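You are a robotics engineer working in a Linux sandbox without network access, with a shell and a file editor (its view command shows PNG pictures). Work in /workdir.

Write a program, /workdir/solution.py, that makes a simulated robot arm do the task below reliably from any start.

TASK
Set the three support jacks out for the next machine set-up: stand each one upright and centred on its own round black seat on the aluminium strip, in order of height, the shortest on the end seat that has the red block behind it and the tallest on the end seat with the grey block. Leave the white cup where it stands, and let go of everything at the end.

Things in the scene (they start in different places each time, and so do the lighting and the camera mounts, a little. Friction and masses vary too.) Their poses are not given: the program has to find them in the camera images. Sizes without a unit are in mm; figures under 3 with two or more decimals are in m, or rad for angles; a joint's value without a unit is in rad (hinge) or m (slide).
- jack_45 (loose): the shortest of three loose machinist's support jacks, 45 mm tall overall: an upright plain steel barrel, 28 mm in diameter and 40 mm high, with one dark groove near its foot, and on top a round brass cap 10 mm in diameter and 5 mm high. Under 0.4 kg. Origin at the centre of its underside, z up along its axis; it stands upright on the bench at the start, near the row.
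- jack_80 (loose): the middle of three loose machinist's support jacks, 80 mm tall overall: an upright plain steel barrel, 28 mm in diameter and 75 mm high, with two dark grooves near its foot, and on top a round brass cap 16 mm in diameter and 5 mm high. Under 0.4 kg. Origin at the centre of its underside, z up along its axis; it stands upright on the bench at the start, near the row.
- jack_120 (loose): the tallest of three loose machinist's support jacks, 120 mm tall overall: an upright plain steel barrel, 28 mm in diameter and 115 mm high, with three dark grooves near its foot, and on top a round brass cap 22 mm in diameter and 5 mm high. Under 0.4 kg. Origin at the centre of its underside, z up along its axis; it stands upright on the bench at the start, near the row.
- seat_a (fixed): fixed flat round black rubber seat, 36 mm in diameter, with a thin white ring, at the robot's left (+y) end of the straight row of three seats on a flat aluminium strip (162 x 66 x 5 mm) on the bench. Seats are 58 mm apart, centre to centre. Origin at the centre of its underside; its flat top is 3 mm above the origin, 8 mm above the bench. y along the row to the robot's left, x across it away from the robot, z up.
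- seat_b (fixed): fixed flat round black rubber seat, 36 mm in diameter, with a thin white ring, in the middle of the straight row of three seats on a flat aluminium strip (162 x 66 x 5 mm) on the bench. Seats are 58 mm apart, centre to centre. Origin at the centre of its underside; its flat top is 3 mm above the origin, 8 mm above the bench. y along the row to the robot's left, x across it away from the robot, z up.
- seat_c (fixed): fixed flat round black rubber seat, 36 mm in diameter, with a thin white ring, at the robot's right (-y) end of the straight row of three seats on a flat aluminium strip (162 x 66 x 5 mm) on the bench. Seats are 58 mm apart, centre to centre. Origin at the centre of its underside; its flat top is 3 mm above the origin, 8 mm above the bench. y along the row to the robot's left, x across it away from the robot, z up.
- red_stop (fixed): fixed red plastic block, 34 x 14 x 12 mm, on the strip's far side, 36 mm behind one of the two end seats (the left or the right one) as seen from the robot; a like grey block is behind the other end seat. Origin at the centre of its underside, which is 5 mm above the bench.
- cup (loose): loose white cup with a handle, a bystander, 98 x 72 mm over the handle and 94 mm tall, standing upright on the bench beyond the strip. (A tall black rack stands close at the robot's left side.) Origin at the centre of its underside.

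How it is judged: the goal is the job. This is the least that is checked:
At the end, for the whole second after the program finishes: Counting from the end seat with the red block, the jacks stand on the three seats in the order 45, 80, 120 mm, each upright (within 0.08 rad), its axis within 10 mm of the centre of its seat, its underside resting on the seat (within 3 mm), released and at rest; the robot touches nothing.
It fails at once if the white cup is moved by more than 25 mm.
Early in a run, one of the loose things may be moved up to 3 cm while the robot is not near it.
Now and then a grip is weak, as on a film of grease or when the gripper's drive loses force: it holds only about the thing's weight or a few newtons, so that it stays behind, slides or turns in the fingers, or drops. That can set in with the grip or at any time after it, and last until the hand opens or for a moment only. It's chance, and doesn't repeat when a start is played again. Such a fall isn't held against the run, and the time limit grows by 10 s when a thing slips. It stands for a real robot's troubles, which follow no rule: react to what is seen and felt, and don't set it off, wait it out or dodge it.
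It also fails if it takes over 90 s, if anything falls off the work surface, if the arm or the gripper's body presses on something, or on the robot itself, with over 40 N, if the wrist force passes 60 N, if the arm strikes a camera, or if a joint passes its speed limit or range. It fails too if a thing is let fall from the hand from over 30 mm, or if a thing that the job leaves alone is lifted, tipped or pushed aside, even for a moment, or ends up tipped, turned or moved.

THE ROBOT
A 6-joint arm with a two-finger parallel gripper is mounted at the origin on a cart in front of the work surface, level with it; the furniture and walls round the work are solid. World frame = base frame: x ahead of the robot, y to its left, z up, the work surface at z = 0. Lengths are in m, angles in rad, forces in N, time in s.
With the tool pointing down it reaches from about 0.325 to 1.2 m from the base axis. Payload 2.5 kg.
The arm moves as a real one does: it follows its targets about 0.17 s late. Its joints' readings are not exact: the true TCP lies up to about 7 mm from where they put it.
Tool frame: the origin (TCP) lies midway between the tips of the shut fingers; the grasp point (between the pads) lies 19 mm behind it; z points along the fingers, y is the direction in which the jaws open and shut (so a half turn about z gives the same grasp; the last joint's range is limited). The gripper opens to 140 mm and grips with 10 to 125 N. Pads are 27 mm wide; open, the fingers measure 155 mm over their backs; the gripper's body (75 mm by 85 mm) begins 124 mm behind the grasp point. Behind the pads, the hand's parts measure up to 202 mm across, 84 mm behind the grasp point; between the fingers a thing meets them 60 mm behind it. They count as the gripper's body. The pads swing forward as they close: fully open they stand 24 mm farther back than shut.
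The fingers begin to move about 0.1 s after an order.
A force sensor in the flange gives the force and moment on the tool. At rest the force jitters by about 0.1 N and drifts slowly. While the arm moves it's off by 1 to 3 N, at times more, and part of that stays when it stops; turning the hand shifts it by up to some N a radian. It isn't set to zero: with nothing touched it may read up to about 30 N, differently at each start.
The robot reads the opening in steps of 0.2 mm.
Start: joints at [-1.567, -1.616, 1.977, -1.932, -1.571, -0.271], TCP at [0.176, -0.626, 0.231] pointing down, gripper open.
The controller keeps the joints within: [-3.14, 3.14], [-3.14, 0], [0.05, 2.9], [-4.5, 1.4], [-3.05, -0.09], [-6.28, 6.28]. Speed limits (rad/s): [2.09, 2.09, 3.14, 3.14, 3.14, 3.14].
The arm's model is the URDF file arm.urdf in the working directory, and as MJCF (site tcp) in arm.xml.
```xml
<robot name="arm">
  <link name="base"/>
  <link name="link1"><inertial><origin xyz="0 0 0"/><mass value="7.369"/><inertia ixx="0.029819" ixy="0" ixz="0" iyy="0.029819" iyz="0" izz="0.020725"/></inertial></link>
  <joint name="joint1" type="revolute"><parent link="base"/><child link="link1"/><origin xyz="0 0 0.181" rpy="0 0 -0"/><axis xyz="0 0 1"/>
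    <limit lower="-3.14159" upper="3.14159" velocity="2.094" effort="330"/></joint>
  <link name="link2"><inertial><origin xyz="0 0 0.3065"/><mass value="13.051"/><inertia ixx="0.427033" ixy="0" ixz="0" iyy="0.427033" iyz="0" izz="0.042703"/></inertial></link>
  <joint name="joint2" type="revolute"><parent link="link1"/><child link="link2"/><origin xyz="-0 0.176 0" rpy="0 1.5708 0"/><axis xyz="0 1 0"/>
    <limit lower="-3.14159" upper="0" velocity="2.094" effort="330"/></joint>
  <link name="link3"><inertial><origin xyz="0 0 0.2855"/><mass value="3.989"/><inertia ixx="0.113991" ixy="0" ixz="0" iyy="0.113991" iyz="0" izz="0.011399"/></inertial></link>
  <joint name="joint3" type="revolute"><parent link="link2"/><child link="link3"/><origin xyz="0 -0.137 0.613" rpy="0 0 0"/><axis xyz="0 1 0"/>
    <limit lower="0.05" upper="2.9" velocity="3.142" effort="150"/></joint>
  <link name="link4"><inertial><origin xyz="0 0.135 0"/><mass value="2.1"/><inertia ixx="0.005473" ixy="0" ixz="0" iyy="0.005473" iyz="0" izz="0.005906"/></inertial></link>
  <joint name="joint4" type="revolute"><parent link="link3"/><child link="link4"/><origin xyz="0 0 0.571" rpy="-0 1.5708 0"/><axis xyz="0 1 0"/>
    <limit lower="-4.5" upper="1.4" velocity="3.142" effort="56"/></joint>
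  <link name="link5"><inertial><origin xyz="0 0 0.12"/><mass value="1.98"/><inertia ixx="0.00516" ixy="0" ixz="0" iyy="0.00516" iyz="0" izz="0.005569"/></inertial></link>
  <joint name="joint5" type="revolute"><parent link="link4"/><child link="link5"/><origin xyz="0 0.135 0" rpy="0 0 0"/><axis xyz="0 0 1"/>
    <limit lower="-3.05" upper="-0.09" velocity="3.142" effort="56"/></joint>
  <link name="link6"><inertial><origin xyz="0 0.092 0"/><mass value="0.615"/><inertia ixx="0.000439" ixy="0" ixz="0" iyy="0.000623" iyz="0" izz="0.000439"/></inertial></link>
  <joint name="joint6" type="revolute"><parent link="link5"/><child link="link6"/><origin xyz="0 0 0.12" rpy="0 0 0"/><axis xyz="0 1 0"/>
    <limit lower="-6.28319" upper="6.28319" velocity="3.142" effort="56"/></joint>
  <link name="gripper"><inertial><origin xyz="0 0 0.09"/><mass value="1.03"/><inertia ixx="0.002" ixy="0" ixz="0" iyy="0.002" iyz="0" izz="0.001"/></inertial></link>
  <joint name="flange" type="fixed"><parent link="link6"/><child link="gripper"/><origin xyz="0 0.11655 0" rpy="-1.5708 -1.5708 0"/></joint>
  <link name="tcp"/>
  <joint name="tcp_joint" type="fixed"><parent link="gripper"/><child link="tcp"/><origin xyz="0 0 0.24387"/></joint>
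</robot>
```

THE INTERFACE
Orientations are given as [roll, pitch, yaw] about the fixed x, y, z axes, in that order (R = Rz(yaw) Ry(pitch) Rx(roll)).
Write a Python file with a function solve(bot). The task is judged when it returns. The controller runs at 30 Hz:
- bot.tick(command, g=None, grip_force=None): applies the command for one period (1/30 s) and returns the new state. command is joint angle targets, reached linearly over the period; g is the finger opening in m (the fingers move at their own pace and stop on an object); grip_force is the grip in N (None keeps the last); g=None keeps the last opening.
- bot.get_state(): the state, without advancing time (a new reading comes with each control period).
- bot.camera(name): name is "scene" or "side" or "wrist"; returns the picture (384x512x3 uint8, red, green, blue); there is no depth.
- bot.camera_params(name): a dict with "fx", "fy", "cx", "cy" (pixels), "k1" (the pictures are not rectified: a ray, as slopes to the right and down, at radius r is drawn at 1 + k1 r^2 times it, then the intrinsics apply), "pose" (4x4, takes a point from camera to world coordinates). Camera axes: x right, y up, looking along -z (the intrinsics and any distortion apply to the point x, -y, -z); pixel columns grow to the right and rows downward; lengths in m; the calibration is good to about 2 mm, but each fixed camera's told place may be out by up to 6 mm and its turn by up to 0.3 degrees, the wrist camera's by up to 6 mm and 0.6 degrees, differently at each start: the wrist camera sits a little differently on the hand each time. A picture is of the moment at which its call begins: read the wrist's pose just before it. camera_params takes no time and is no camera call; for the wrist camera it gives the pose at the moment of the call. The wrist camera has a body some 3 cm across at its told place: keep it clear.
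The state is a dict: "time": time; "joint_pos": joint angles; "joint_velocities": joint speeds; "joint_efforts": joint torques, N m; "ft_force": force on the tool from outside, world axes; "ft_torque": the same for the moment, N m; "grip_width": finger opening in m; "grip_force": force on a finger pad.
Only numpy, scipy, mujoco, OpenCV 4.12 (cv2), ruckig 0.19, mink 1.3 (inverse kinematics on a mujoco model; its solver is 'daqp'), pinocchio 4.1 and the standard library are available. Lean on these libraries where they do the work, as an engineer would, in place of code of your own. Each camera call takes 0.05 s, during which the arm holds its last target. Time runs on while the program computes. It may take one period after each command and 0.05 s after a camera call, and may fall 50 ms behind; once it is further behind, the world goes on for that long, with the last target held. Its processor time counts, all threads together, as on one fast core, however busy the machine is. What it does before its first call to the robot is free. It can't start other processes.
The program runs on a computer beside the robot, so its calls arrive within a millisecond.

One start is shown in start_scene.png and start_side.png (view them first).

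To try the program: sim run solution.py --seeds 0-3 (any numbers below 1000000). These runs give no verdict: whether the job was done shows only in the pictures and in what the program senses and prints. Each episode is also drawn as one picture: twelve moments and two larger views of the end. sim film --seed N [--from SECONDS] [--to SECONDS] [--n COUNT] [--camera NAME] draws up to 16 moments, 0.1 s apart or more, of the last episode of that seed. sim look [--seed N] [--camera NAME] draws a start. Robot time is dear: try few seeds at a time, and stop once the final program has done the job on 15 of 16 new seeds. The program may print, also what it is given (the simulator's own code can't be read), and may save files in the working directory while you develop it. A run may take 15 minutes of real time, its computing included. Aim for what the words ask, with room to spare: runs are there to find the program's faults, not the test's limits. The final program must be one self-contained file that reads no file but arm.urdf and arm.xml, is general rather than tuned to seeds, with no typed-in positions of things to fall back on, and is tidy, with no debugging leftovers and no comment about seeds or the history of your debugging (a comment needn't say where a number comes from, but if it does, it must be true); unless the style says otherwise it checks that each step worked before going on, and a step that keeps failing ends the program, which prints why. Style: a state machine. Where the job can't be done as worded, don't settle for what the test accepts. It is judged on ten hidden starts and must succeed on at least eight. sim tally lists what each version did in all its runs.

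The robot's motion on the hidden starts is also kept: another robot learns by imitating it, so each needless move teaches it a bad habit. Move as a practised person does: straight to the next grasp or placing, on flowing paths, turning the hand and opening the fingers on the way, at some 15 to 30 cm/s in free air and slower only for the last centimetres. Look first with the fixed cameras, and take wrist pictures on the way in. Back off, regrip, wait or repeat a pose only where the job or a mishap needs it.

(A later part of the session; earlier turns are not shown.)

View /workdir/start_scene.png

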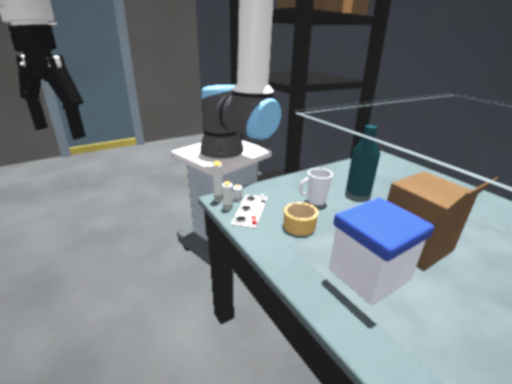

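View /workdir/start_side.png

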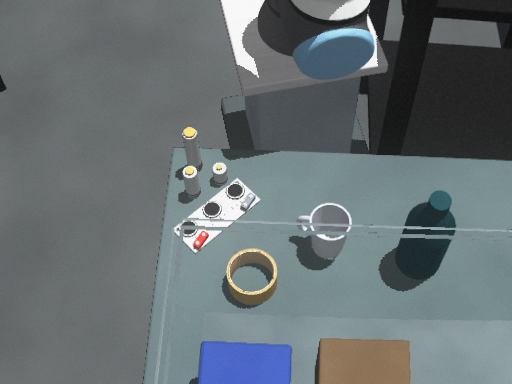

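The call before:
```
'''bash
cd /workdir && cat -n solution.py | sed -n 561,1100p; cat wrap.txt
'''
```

```text
   561	def spline_basis(points, samples):
   562	    knots = np.r_[0, 0, 0, np.linspace(0, 1, points - 2), 1, 1, 1]
   563	    return BSpline.design_matrix(np.linspace(0, 1, samples), knots, 3).toarray()
   564	
   565	
   566	def curve(control, samples):
   567	    return spline_basis(control.shape[-2], samples) @ control
   568	
   569	
   570	def length(paths):
   571	    return np.linalg.norm(np.diff(paths, axis=-2) * METRIC, axis=-1).sum(axis=-1)
   572	
   573	
   574	def ways_out(pose, distances):
   575	    """Steps that draw the hand back and up."""
   576	    return [distance * np.r_[np.cos(slope) * unit(pose[3]), np.sin(slope), 0, 0, 0]
   577	            for slope in np.radians([25, 45, 65, 85]) for distance in distances]
   578	
   579	
   580	def best_curve(controls, feet):
   581	    """The shortest of some curves that keeps the open hand clear of the jacks, and its gap."""
   582	    controls = np.array(controls)
   583	    paths = curve(controls, 24)
   584	    gaps = clearance(paths, jack_posts(feet), OPENING)
   585	    best = np.argmin(length(paths) + crowding(gaps))
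   586	    return controls[best], gaps[best].min()
   587	
   588	
   589	def plan_reach(start, velocity, goal, feet):
   590	    """Control points of the open hand's way to a grasp, and the least gap on that way."""
   591	    distance = np.linalg.norm(goal[:3] - start[:3])
   592	    if np.linalg.norm(velocity * METRIC) > CONTACT_SPEED:
   593	        exits = [velocity * min(0.2, 1.5 * distance)]
   594	        entries = ways_out(goal, np.minimum(np.array([0.35, 0.55]) * distance, 0.12))
   595	    elif distance > 0.25:
   596	        exits = [(goal - start) * [0.3, 0.3, 0.1, 0.45, 0.45, 0.45]]
   597	        entries = ways_out(goal, [0.12])
   598	    else:
   599	        exits, entries = (ways_out(pose, [0.05, 0.08, 0.12]) for pose in (start, goal))
   600	        if distance < 0.06:
   601	            exits.append((goal - start) / 3)
   602	            entries.append((start - goal) / 3)
   603	    return best_curve([[start, start + out / 2, start + out, goal + way, goal + way / 2, goal]
   604	                       for out in exits for way in entries], feet)
   605	
   606	
   607	def plan_withdrawal(start, feet):
   608	    controls = [np.linspace(start, start + way, 4) for way in ways_out(start, [0.08, 0.12])]
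   609	    return best_curve(controls, feet)[0]
   610	
   611	
   612	def plan_carry(pick, place, grasp_height, others, world):
   613	    """Control points and cost of a jack's way to its seat: low and round the others, or over."""
   614	    posts = jack_posts(others)
   615	    span = place - pick
   616	    aside = np.r_[unit(np.arctan2(span[1], span[0]) + np.pi / 2), 0, 0, 0, 0]
   617	    swerves = np.arange(-0.06, 0.061, 0.02)
   618	    levels = [post[2] + 0.012 for post in posts]
   619	    if len(others) < 2:
   620	        levels = [max(levels + [JACK_HEIGHT[0] + 0.012])]
   621	        shapes = [(levels[0], 0, 0)]
   622	    else:
   623	        shapes = [(level, 0, 0) for level in levels]
   624	        shapes += [(CARRY_HEIGHT, a, b) for a in swerves for b in swerves]
   625	    level, first, second = np.array(shapes).T[..., None]
   626	    rise, fall = ((level + grasp_height - end[2]) * UP for end in (pick, place))
   627	    controls = np.stack(np.broadcast_arrays(
   628	        pick, pick + 0.6 * rise, pick + rise,
   629	        pick + rise + 0.28 * span * (1 - UP) + first * aside,
   630	        place + fall - 0.28 * span * (1 - UP) + second * aside,
   631	        place + fall, place + 0.6 * fall, place), axis=1)
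   632	    paths = curve(controls, 28)
   633	    feet = paths[..., :3] - [0, 0, grasp_height]
   634	    inside = -(feet[..., :2] @ world.bench[:, :2].T + world.bench[:, 2]).max(axis=-1)
   635	    costs = (length(paths) + 3 * (level[:, 0] - CARRY_HEIGHT)
   636	             + crowding(load_clearance(feet, posts + world.blocks()))
   637	             + crowding(inside - min(CLEARANCE, inside[0, 0] - CLEARANCE)))
   638	    few = np.argsort(costs)[:16]
   639	    costs = costs[few] + crowding(clearance(paths[few], posts, 2 * JACK_RADIUS))
   640	    return controls[few[np.argmin(costs)]], costs.min()
   641	
   642	
   643	@dataclass
   644	class Transfer:
   645	    jack: int
   646	    grasp_height: float
   647	    pick_azimuth: float
   648	    place_azimuth: float
   649	    cost: float
   650	
   651	
   652	def azimuth_costs(point, others):
   653	    """How cramped each azimuth is for the open hand at a point and just behind it."""
   654	    poses = np.array([hand_pose(point, azimuth) for azimuth in AZIMUTHS])
   655	    poses = np.repeat(poses[:, None], 3, axis=1)
   656	    poses[..., :3] -= np.array([0, 0.02, 0.04])[:, None] * tool_axes(poses)[..., 2]
   657	    gaps = clearance(poses, jack_posts(others), OPENING)
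   658	    return (2 * crowding(gaps) + 3 * np.maximum(2 * CLEARANCE - gaps.min(axis=1), 0)
   659	            + 0.03 * (AZIMUTHS - AZIMUTHS.mean()) ** 2)
   660	
   661	
   662	def plan_transfer(jack, feet, world):
   663	    others = {other: foot for other, foot in feet.items() if other != jack}
   664	    turns = 0.03 * np.abs(AZIMUTHS[:, None] - AZIMUTHS)
   665	    options = []
   666	    for rank, height in enumerate(GRASP_HEIGHTS[jack]):
   667	        pick, place = feet[jack] + [0, 0, height], world.seat(jack) + [0, 0, height]
   668	        costs = azimuth_costs(pick, others)[:, None] + azimuth_costs(place, others) + turns
   669	        azimuths = AZIMUTHS[list(np.unravel_index(np.argmin(costs), costs.shape))]
   670	        _, carry = plan_carry(hand_pose(pick, azimuths[0]), hand_pose(place, azimuths[1]),
   671	                              height, others, world)
   672	        options.append(Transfer(jack, height, *azimuths, costs.min() + carry + 0.03 * rank))
   673	    return min(options, key=lambda option: option.cost)
   674	
   675	
   676	def plan_next(world, waiting):
   677	    """The first transfer of the best order in which to move the waiting jacks."""
   678	
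   679	    @cache
   680	    def transfer(done, jack):
   681	        feet = world.feet() | {other: world.seat(other) for other in done}
   682	        return plan_transfer(jack, feet, world)
   683	
   684	    orders = [[transfer(frozenset(order[:i]), jack) for i, jack in enumerate(order)]
   685	              for order in itertools.permutations(waiting)]
   686	    return min(orders, key=lambda order: sum(step.cost for step in order))[0]
   687	
   688	
   689	def schedule(control, top_speed, start_speed):
   690	    """A curve's poses at each control period: slow at the ends and in tight bends."""
   691	    path = curve(control, 90)
   692	    if length(path) < 0.0005:
   693	        return path[-1:]
   694	    steps = np.diff(path, axis=0) * METRIC
   695	    sizes = np.linalg.norm(steps, axis=1)
   696	    travelled = np.r_[0, np.cumsum(sizes)]
   697	    bends = np.linalg.norm(np.diff(steps / sizes[:, None], axis=0), axis=1) / sizes[1:]
   698	    limits = np.r_[max(start_speed, CONTACT_SPEED),
   699	                   np.sqrt(1.5 * ACCELERATION / (bends + 1e-9)).clip(CONTACT_SPEED, top_speed),
   700	                   CONTACT_SPEED]
   701	    apart = np.abs(travelled[:, None] - travelled)
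   702	    speeds = np.sqrt(limits ** 2 + 2 * ACCELERATION * apart).min(axis=1)
   703	    clock = np.r_[0, np.cumsum(2 * sizes / (speeds[1:] + speeds[:-1]))]
   704	
   705	    # Ruckig eases the clock in and out, so that the motion starts and ends without a jolt.
   706	    request, easing = ruckig.InputParameter(1), ruckig.Trajectory(1)
   707	    request.current_position, request.target_position = [0.0], [clock[-1]]
   708	    request.current_velocity = [1.0 if start_speed > CONTACT_SPEED else 0.0]
   709	    request.max_velocity, request.max_acceleration, request.max_jerk = [1.0], [8.0], [120.0]
   710	    ruckig.Ruckig(1).calculate(request, easing)
   711	    times = [easing.at_time(t)[0][0] for t in np.arange(DT, easing.duration + DT, DT)]
   712	    return CubicSpline(clock, path)(np.minimum(times, clock[-1]))
   713	
   714	
   715	# ---------------------------------------------------------------------------- motion
   716	
   717	class Arm:
   718	    """Streams hand poses to the robot, plus a smoothly varying position trim."""
   719	
   720	    def __init__(self, bot):
   721	        self.bot = bot
   722	        self.model = mujoco.MjModel.from_xml_path("arm.xml")
   723	        self.commanded = mink.Configuration(self.model)
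   724	        self.measured = mink.Configuration(self.model)
   725	        self.task = mink.FrameTask("tcp", "site", position_cost=1.0, orientation_cost=1.0)
   726	        self.trimmer = ruckig.Ruckig(3, DT)
   727	        self.trim, self.trim_step = ruckig.InputParameter(3), ruckig.OutputParameter(3)
   728	        self.trim.max_velocity = [0.08] * 3
   729	        self.trim.max_acceleration = [0.5] * 3
   730	        self.trim.max_jerk = [8.0] * 3
   731	        self.opening = None
   732	        self.state = bot.get_state()
   733	        self.tcp_velocity = self.tcp_acceleration = np.zeros(3)
   734	        self.measured.update(self.state["joint_pos"])
   735	        self.commanded.update(self.state["joint_pos"])
   736	
   737	        tcp, axes = self.tcp()
   738	        upright = np.r_[tcp - GRASP_DEPTH * axes[:, 2], AZIMUTHS.mean(), 0.0, 0.0]
   739	        roll = Rotation.from_matrix(tool_axes(upright).T @ axes).as_rotvec()[2]
   740	        self.pose = np.r_[upright[:5], roll]
   741	        self.velocity = np.zeros(6)
   742	
   743	    def _read(self, state):
   744	        self.measured.update(state["joint_pos"])
   745	        velocity = self.jacobian(self.tcp()[0])[0] @ state["joint_velocities"]
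   746	        self.tcp_acceleration = (velocity - self.tcp_velocity) / (state["time"] - self.state["time"])
   747	        self.tcp_velocity, self.state = velocity, state
   748	
   749	    def tcp(self):
   750	        site = self.measured.data.site("tcp")
   751	        return site.xpos.copy(), site.xmat.reshape(3, 3).copy()
   752	
   753	    def grasp_point(self):
   754	        tcp, axes = self.tcp()
   755	        return tcp - GRASP_DEPTH * axes[:, 2]
   756	
   757	    def jacobian(self, point):
   758	        linear, angular = np.zeros((2, 3, 6))
   759	        mujoco.mj_jac(self.model, self.measured.data, linear, angular, point,
   760	                      self.model.body("gripper").id)
   761	        return linear, angular
   762	
   763	    def pitch_moment(self):
   764	        """Moment about the jaws' axis: it grows with a load and falls when that is supported."""
   765	        axes = self.tcp()[1]
   766	        return (-axes[:, 1] @ self.state["ft_torque"]
   767	                - HAND_INERTIA * axes[:, 0] @ self.tcp_acceleration)
   768	
   769	    def rebase(self, trim):
   770	        """Move all of the trim but the given part into the pose, leaving the target as it is."""
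   771	        self.pose[:3] += np.array(self.trim.current_position) - trim
   772	        self.trim.current_position = self.trim.target_position = list(trim)
   773	
   774	    def step(self, pose):
   775	        self.velocity = (pose - self.pose) / DT
   776	        self.pose = pose.copy()
   777	        self.trimmer.update(self.trim, self.trim_step)
   778	        self.trim_step.pass_to_input(self.trim)
   779	        target = pose + LEAD * self.velocity
   780	        axes = tool_axes(target)
   781	        tcp = target[:3] + self.trim.current_position + GRASP_DEPTH * axes[:, 2]
   782	        self.task.set_target(mink.SE3.from_rotation_and_translation(mink.SO3.from_matrix(axes), tcp))
   783	        for _ in range(2):
   784	            change = mink.solve_ik(self.commanded, [self.task], 1.0, "daqp", damping=1e-9)
   785	            self.commanded.integrate_inplace(change, 1.0)
   786	        self._read(self.bot.tick(self.commanded.q, self.opening, GRIP_FORCE))
   787	
   788	    def hold(self):
   789	        self.step(self.pose)
   790	
   791	    def pause(self, seconds):
   792	        for _ in range(round(seconds / DT)):
   793	            self.hold()
   794	
   795	    def wait_until(self, done, timeout):
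   796	        for _ in range(round(timeout / DT)):
   797	            if done():
   798	                return True
   799	            self.hold()
   800	        return done()
   801	
   802	    def halt(self, axes=slice(0, 3), coast=0.0):
   803	        """Stop short of the target: where the hand is now, or will be after coasting a moment."""
   804	        self.trim.target_position = self.trim.current_position
   805	        stop = self.grasp_point() + coast * self.tcp_velocity - self.trim.current_position
   806	        self.pose[axes] = stop[axes]
   807	        self.hold()
   808	
   809	    def poses(self, control, top_speed):
   810	        """Poses along a curve, each with the distance that is left after it."""
   811	        poses = schedule(control, top_speed, np.linalg.norm(self.velocity * METRIC))
   812	        steps = np.linalg.norm(np.diff(poses[:, :3], axis=0), axis=1)
   813	        return zip(poses, np.r_[np.cumsum(steps[::-1])[::-1], 0.0])
   814	
   815	
   816	# ---------------------------------------------------------------------------- the job
   817	
   818	class State(Enum):
   819	    SURVEY = auto()
   820	    CHOOSE = auto()
   821	    REACH = auto()
   822	    GRIP = auto()
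   823	    CARRY = auto()
   824	    SLIP = auto()
   825	    SET_DOWN = auto()
   826	    RELEASE = auto()
   827	    REFIND = auto()
   828	    FINISH = auto()
   829	    DONE = auto()
   830	
   831	
   832	class Job:
   833	    """The state machine: each state is the method of that name, and returns the next state."""
   834	
   835	    def __init__(self, bot):
   836	        self.bot = bot
   837	        self.arm = Arm(bot)
   838	        self.world = World()
   839	        self.transfer = None
   840	        self.tries = [0, 0, 0]
   841	        self.hidden = set()         # jacks that the last side picture did not show
   842	        self.empty_moment = 0.0     # pitch moment before the jack is lifted
   843	        self.cap_watch = None
   844	        self.foot_in_hand = None    # the held jack's foot from the grasp point, in tool axes
   845	        self.loads = []             # load readings since the held jack left the ground
   846	        self.slid = 0.0             # how far the held jack has slid in the fingers
   847	        self.mishap = False
   848	
   849	    def run(self):
   850	        state = State.SURVEY
   851	        while state is not State.DONE:
   852	            if self.arm.state["time"] > TIME_LIMIT:
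   853	                raise Failure("out of time")
   854	            state = getattr(self, state.name.lower())()
   855	
   856	    def report(self, text):
   857	        print(f"{self.arm.state['time']:5.1f} s  {text}")
   858	
   859	    def note_mishap(self, what):
   860	        self.report(f"{NAMES[self.transfer.jack]}: {what}")
   861	        self.mishap = True
   862	
   863	    def picture(self, name):
   864	        params = self.bot.camera_params(name)
   865	        return self.world.picture(name, self.bot.camera(name), params, self.arm)
   866	
   867	    def look(self, *names, reach=0.05):
   868	        """Update the world from some cameras. Returns the jacks seen and those that moved."""
   869	        seen, moved = set(), set()
   870	        for name in names:
   871	            # From the wrist, glimpses of other things pass for caps too easily to search freely.
   872	            sought = JACKS if name == "side" else [jack for jack in self.hidden
   873	                                                   if not self.world.seated(jack)]
   874	            picture = self.picture(name)
   875	            in_place, elsewhere = self.world.see_jacks(picture, sought, reach)
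   876	            self.world.see_seats(picture)
   877	            seen |= in_place | elsewhere
   878	            moved |= elsewhere
   879	            if name == "side":
   880	                self.hidden = set(JACKS) - in_place - elsewhere
   881	        return seen, moved
   882	
   883	    def joint_error(self):
   884	        """How far the grasp point is from where the joints' readings put it."""
   885	        return self.arm.jacobian(self.arm.grasp_point())[0] @ self.world.state[World.JOINTS]
   886	
   887	    def here(self):
   888	        """The pose from which the next curve starts."""
   889	        self.arm.rebase(-self.joint_error())
   890	        return self.arm.pose.copy()
   891	
   892	    def aim(self, shift):
   893	        """Shift the end of the present curve."""
   894	        self.arm.trim.target_position = list(shift - self.joint_error())
   895	
   896	    def grasp_pose(self):
   897	        plan = self.transfer
   898	        return hand_pose(self.world.foot(plan.jack) + [0, 0, plan.grasp_height], plan.pick_azimuth)
   899	
   900	    def load(self):
   901	        return self.arm.pitch_moment() - self.empty_moment
   902	
   903	    def held_foot(self):
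   904	        return self.arm.grasp_point() + self.joint_error() + self.arm.tcp()[1] @ self.foot_in_hand
   905	
   906	    def withdraw(self):
   907	        for pose, _ in self.arm.poses(plan_withdrawal(self.here(), self.world.feet()), FREE_SPEED):
   908	            self.arm.step(pose)
   909	
   910	    def survey(self):
   911	        """Find the seats and the jacks, and the wrist camera's place on the hand."""
   912	        for _ in range(MAX_TRIES):
   913	            picture = self.picture("side")
   914	            if self.world.find_row(picture) and any(self.world.see_jacks(picture, JACKS)):
   915	                break
   916	        else:
   917	            raise Failure("the side camera does not show the seats and the jacks")
   918	        self.hidden = set(JACKS) - self.world.found
   919	        self.world.find_bench(picture)
   920	        if not any(self.world.see_fingers(self.picture("wrist"), self.arm)
   921	                   for _ in range(MAX_TRIES)):
   922	            raise Failure("the wrist camera does not show the fingers")
   923	        self.arm.opening = OPENING
   924	        return State.CHOOSE
   925	
   926	    def choose(self):
   927	        waiting = [jack for jack in sorted(self.world.found) if not self.world.seated(jack)]
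   928	        if not waiting:
   929	            return State.FINISH
   930	        self.transfer = plan_next(self.world, waiting)
   931	        return State.REACH
   932	
   933	    def reach(self):
   934	        """Bring the open fingers round the jack, correcting the aim from pictures on the way."""
   935	        arm, jack = self.arm, self.transfer.jack
   936	        goal = self.grasp_pose()
   937	        control, gap = plan_reach(self.here(), arm.velocity, goal, self.world.feet())
   938	        if gap < CLEARANCE / 3 and np.linalg.norm(arm.velocity * METRIC) > CONTACT_SPEED:
   939	            arm.halt()
   940	            return State.REACH
   941	        if gap < -CLEARANCE / 2:
   942	            raise Failure(f"there is no room for the hand to reach {NAMES[jack]}")
   943	        distance = np.linalg.norm(goal[:3] - control[0, :3])
   944	        if distance > 0.17:
   945	            looks = [(0.13, ["side", "wrist"]), (0.055, ["wrist"])]
   946	        elif distance > 0.11:
   947	            looks = [(0.11, ["side"]), (0.055, ["wrist"])]
   948	        else:
   949	            looks = [(0.055, ["wrist"])]
   950	        if distance > 0.35:
   951	            looks.insert(0, (0.22, ["side"]))
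   952	        force = arm.state["ft_force"]
   953	        for pose, left in arm.poses(control, FREE_SPEED):
   954	            arm.step(pose)
   955	            if np.linalg.norm(arm.state["ft_force"] - force) > BUMP_FORCE:
   956	                self.count_try()
   957	                self.note_mishap("the hand met something on its way")
   958	                arm.halt()
   959	                self.withdraw()
   960	                return State.REFIND
   961	            if looks and left < looks[0][0]:
   962	                seen, moved = self.look(*looks.pop(0)[1])
   963	                if jack not in seen and not looks:
   964	                    moved |= self.look("side")[1]
   965	                if moved:
   966	                    self.report(f"{', '.join(NAMES[j] for j in moved)} found in a new place")
   967	                    return State.CHOOSE
   968	                self.aim((self.grasp_pose() - goal)[:3])
   969	        return State.GRIP
   970	
   971	    def count_try(self):
   972	        jack = self.transfer.jack
   973	        self.tries[jack] += 1
   974	        if self.tries[jack] > MAX_TRIES:
   975	            raise Failure(f"{NAMES[jack]} is not on its seat after {MAX_TRIES} tries")
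   976	
   977	    def grip(self):
   978	        """Close on the barrel, and note how the jack sits in the hand."""
   979	        arm, world, jack = self.arm, self.world, self.transfer.jack
   980	        self.count_try()
   981	        arm.hold()
   982	        arm.opening = 0.0
   983	        arm.hold()
   984	        self.look("side")
   985	        arm.hold()
   986	        self.empty_moment = arm.pitch_moment()
   987	        closed = arm.wait_until(lambda: arm.state["grip_force"] > GRIP_FORCE / 2, 0.5)
   988	        if not closed or abs(arm.state["grip_width"] - 2 * JACK_RADIUS) > 0.007:
   989	            self.note_mishap("the fingers did not close firmly on the barrel")
   990	            return State.RELEASE
   991	
   992	        self.cap_watch = CapWatch(self.picture("wrist"), jack, world.cap(jack))
   993	        self.foot_in_hand = (world.foot(jack) - self.here()[:3]) @ tool_axes(arm.pose)
   994	        self.foot_in_hand[1] = 0.0      # the pads have centred it
   995	        self.loads, self.slid = [], 0.0
   996	        return State.CARRY
   997	
   998	    def carry(self):
   999	        """Take the jack to just above its seat, watching its weight and its cap for a slip."""
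  1000	        arm, world, plan = self.arm, self.world, self.transfer
  1001	        seat = world.seat(plan.jack)
  1002	        place = hand_pose(seat + [0, 0, TOUCH_GAP], plan.place_azimuth)
  1003	        place[:3] -= tool_axes(place) @ self.foot_in_hand
  1004	        others = {jack: foot for jack, foot in world.feet().items() if jack != plan.jack}
  1005	        control, _ = plan_carry(self.here(), place, plan.grasp_height, others, world)
  1006	        lift_off = world.foot(plan.jack)[2] + 0.003
  1007	        since_look, final_look = np.inf, 0.013
  1008	        for pose, left in arm.poses(control, CARRY_SPEED):
  1009	            arm.step(pose)
  1010	            since_look += 1
  1011	            foot, load = self.held_foot(), self.load()
  1012	            # The load reading is off for one period after a picture.
  1013	            if since_look < 2 or (not self.loads and foot[2] < lift_off):
  1014	                continue
  1015	            if np.linalg.norm((foot - seat)[:2]) < SEATED_WITHIN:
  1016	                if load < NO_LOAD:
  1017	                    arm.halt()
  1018	                    break
  1019	                continue
  1020	            self.loads.append(load)
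  1021	            weight = np.median(self.loads)
  1022	            if abs(load - weight) > 0.06 + 0.4 * weight or arm.state["grip_force"] < GRIP_FORCE / 2:
  1023	                arm.halt(LEVEL, coast=FALL_TIME)
  1024	                return State.SLIP
  1025	            due = since_look >= LOOK_TICKS and (left > 0.04 or len(self.loads) == 1)
  1026	            if due or left < final_look or abs(load - weight) > 0.07 + 0.15 * weight:
  1027	                since_look = 0
  1028	                if left < final_look:
  1029	                    final_look = 0.0
  1030	                if self.has_slid():
  1031	                    arm.halt(LEVEL)
  1032	                    return State.SLIP
  1033	        return State.SET_DOWN
  1034	
  1035	    def has_slid(self):
  1036	        """Look at the held jack, and take any slide in the fingers into account."""
  1037	        slide = min(self.cap_watch.slide(self.picture("wrist")), JACK_HEIGHT[self.transfer.jack])
  1038	        self.slid += slide
  1039	        self.foot_in_hand -= slide * self.arm.tcp()[1][2]
  1040	        return slide > 0
  1041	
  1042	    def slip(self):
  1043	        """The load has changed or the jack has slid: carry on, or stand it down to grip afresh."""
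  1044	        arm = self.arm
  1045	        self.count_try()
  1046	        arm.pause(0.2)
  1047	        hanging = self.load() > max(0.7 * np.median(self.loads), NO_LOAD)
  1048	        firm = arm.state["grip_force"] > GRIP_FORCE / 2
  1049	        self.has_slid()
  1050	        if hanging and firm and not self.slid:
  1051	            return State.CARRY
  1052	        self.note_mishap("it slips in the fingers")
  1053	        # Over the strip there is no level place to stand it short of a seat.
  1054	        if hanging and self.world.short_of_strip(self.held_foot()) < JACK_RADIUS:
  1055	            return State.CARRY
  1056	        return State.SET_DOWN
  1057	
  1058	    def set_down(self):
  1059	        """Lower the jack until its weight is off the hand."""
  1060	        arm, world = self.arm, self.world
  1061	        arm.pause(2 * DT)
  1062	        foot = self.held_foot()
  1063	        height = foot[2] - world.support(foot)
  1064	        while self.load() > NO_LOAD:
  1065	            if height < -0.005 - min(self.slid, CARRY_HEIGHT):
  1066	                self.note_mishap("no touch-down was felt")
  1067	                break
  1068	            slowest = 2 * TOUCH_SPEED if self.slid else TOUCH_SPEED
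  1069	            step = DT * np.clip((height - TOUCH_GAP) / 0.2, slowest, CARRY_SPEED)
  1070	            arm.step(arm.pose - step * UP)
  1071	            height -= step
  1072	        world.put(self.transfer.jack, np.r_[foot[:2], world.support(foot)], 0.003)
  1073	        return State.RELEASE
  1074	
  1075	    def release(self):
  1076	        """Open the fingers, and see that the jack stands where it was put."""
  1077	        arm, jack = self.arm, self.transfer.jack
  1078	        arm.opening = OPENING
  1079	        arm.halt()
  1080	        if not self.mishap:
  1081	            self.look("side")
  1082	        if not arm.wait_until(lambda: arm.state["grip_width"] > OPENING - 0.008, 1.5):
  1083	            raise Failure("the fingers do not open")
  1084	        if not self.mishap:
  1085	            picture = self.picture("wrist")
  1086	            if jack not in self.world.see_jacks(picture)[0] and self.cap_watch.slide(picture):
  1087	                self.note_mishap("it moved as it was let go")
  1088	        return State.REFIND if self.mishap else State.CHOOSE
  1089	
  1090	    def refind(self):
  1091	        """After a mishap, find the jack again, drawing the hand back if it is in the way."""
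  1092	        world, jack = self.world, self.transfer.jack
  1093	        self.mishap = False
  1094	        guess = world.foot(jack)
  1095	        for attempt, needed in enumerate((2, 2, 1)):
  1096	            if attempt:
  1097	                self.withdraw()
  1098	            self.arm.pause(0.2)
  1099	            world.put(jack, guess, 0.012, 0.004)
  1100	            sightings = sum(jack in self.look(name, reach=0.1)[0] for name in ("side", "wrist"))


_solve = solve
def solve(bot):
    import pickle, time
    L, P = [], []
    class B:
        def get_state(s): return bot.get_state()
        def camera_params(s, n): return bot.camera_params(n)
        def camera(s, n):
            d = dict(n=n, s=bot.get_state(), p=bot.camera_params(n)); d['im'] = bot.camera(n); P.append(d); return d['im']
        def tick(s, q, g=None, f=None):
            return bot.tick(q, g, f)
    cur = ['']
    job = Job(B())
    step0 = job.arm.step
    def step(p):
        step0(p); a = job.arm; L.append((cur[0], a.commanded.q, a.state, a.pose.copy(), job.load(), a.grasp_point()))
    job.arm.step = step
    for st in State:
        n = st.name.lower()
        if hasattr(job, n):
            def w(f=getattr(job, n), n=n):
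                cur[0] = n; r = f()
                if n == 'grip': print('%.2f grip' % job.arm.state['time'], job.transfer.jack, job.transfer.grasp_height, np.degrees([job.transfer.pick_azimuth, job.transfer.place_azimuth]).round(), 'w %.1f' % (job.arm.state['grip_width'] * 1e3), 'inhand', None if job.foot_in_hand is None else (job.foot_in_hand @ tool_axes(np.r_[0,0,0,np.pi,LEAN,0]).T * 1e3).round(1))
                return r
            setattr(job, n, w)
    try:
        job.run(); job.report('OK')
    except Failure as e:
        job.report('FAILED %s' % e)
    finally:
        w = job.world
        print('err', [((w.foot(j) - w.seat(j)) * 1e3).round(1).tolist() for j in JACKS], 'red', w.red_end)
        name = 'data/run_%d.pkl' % (time.time() * 1000); print(name)
        pickle.dump((L, P), open(name, 'wb'))
```

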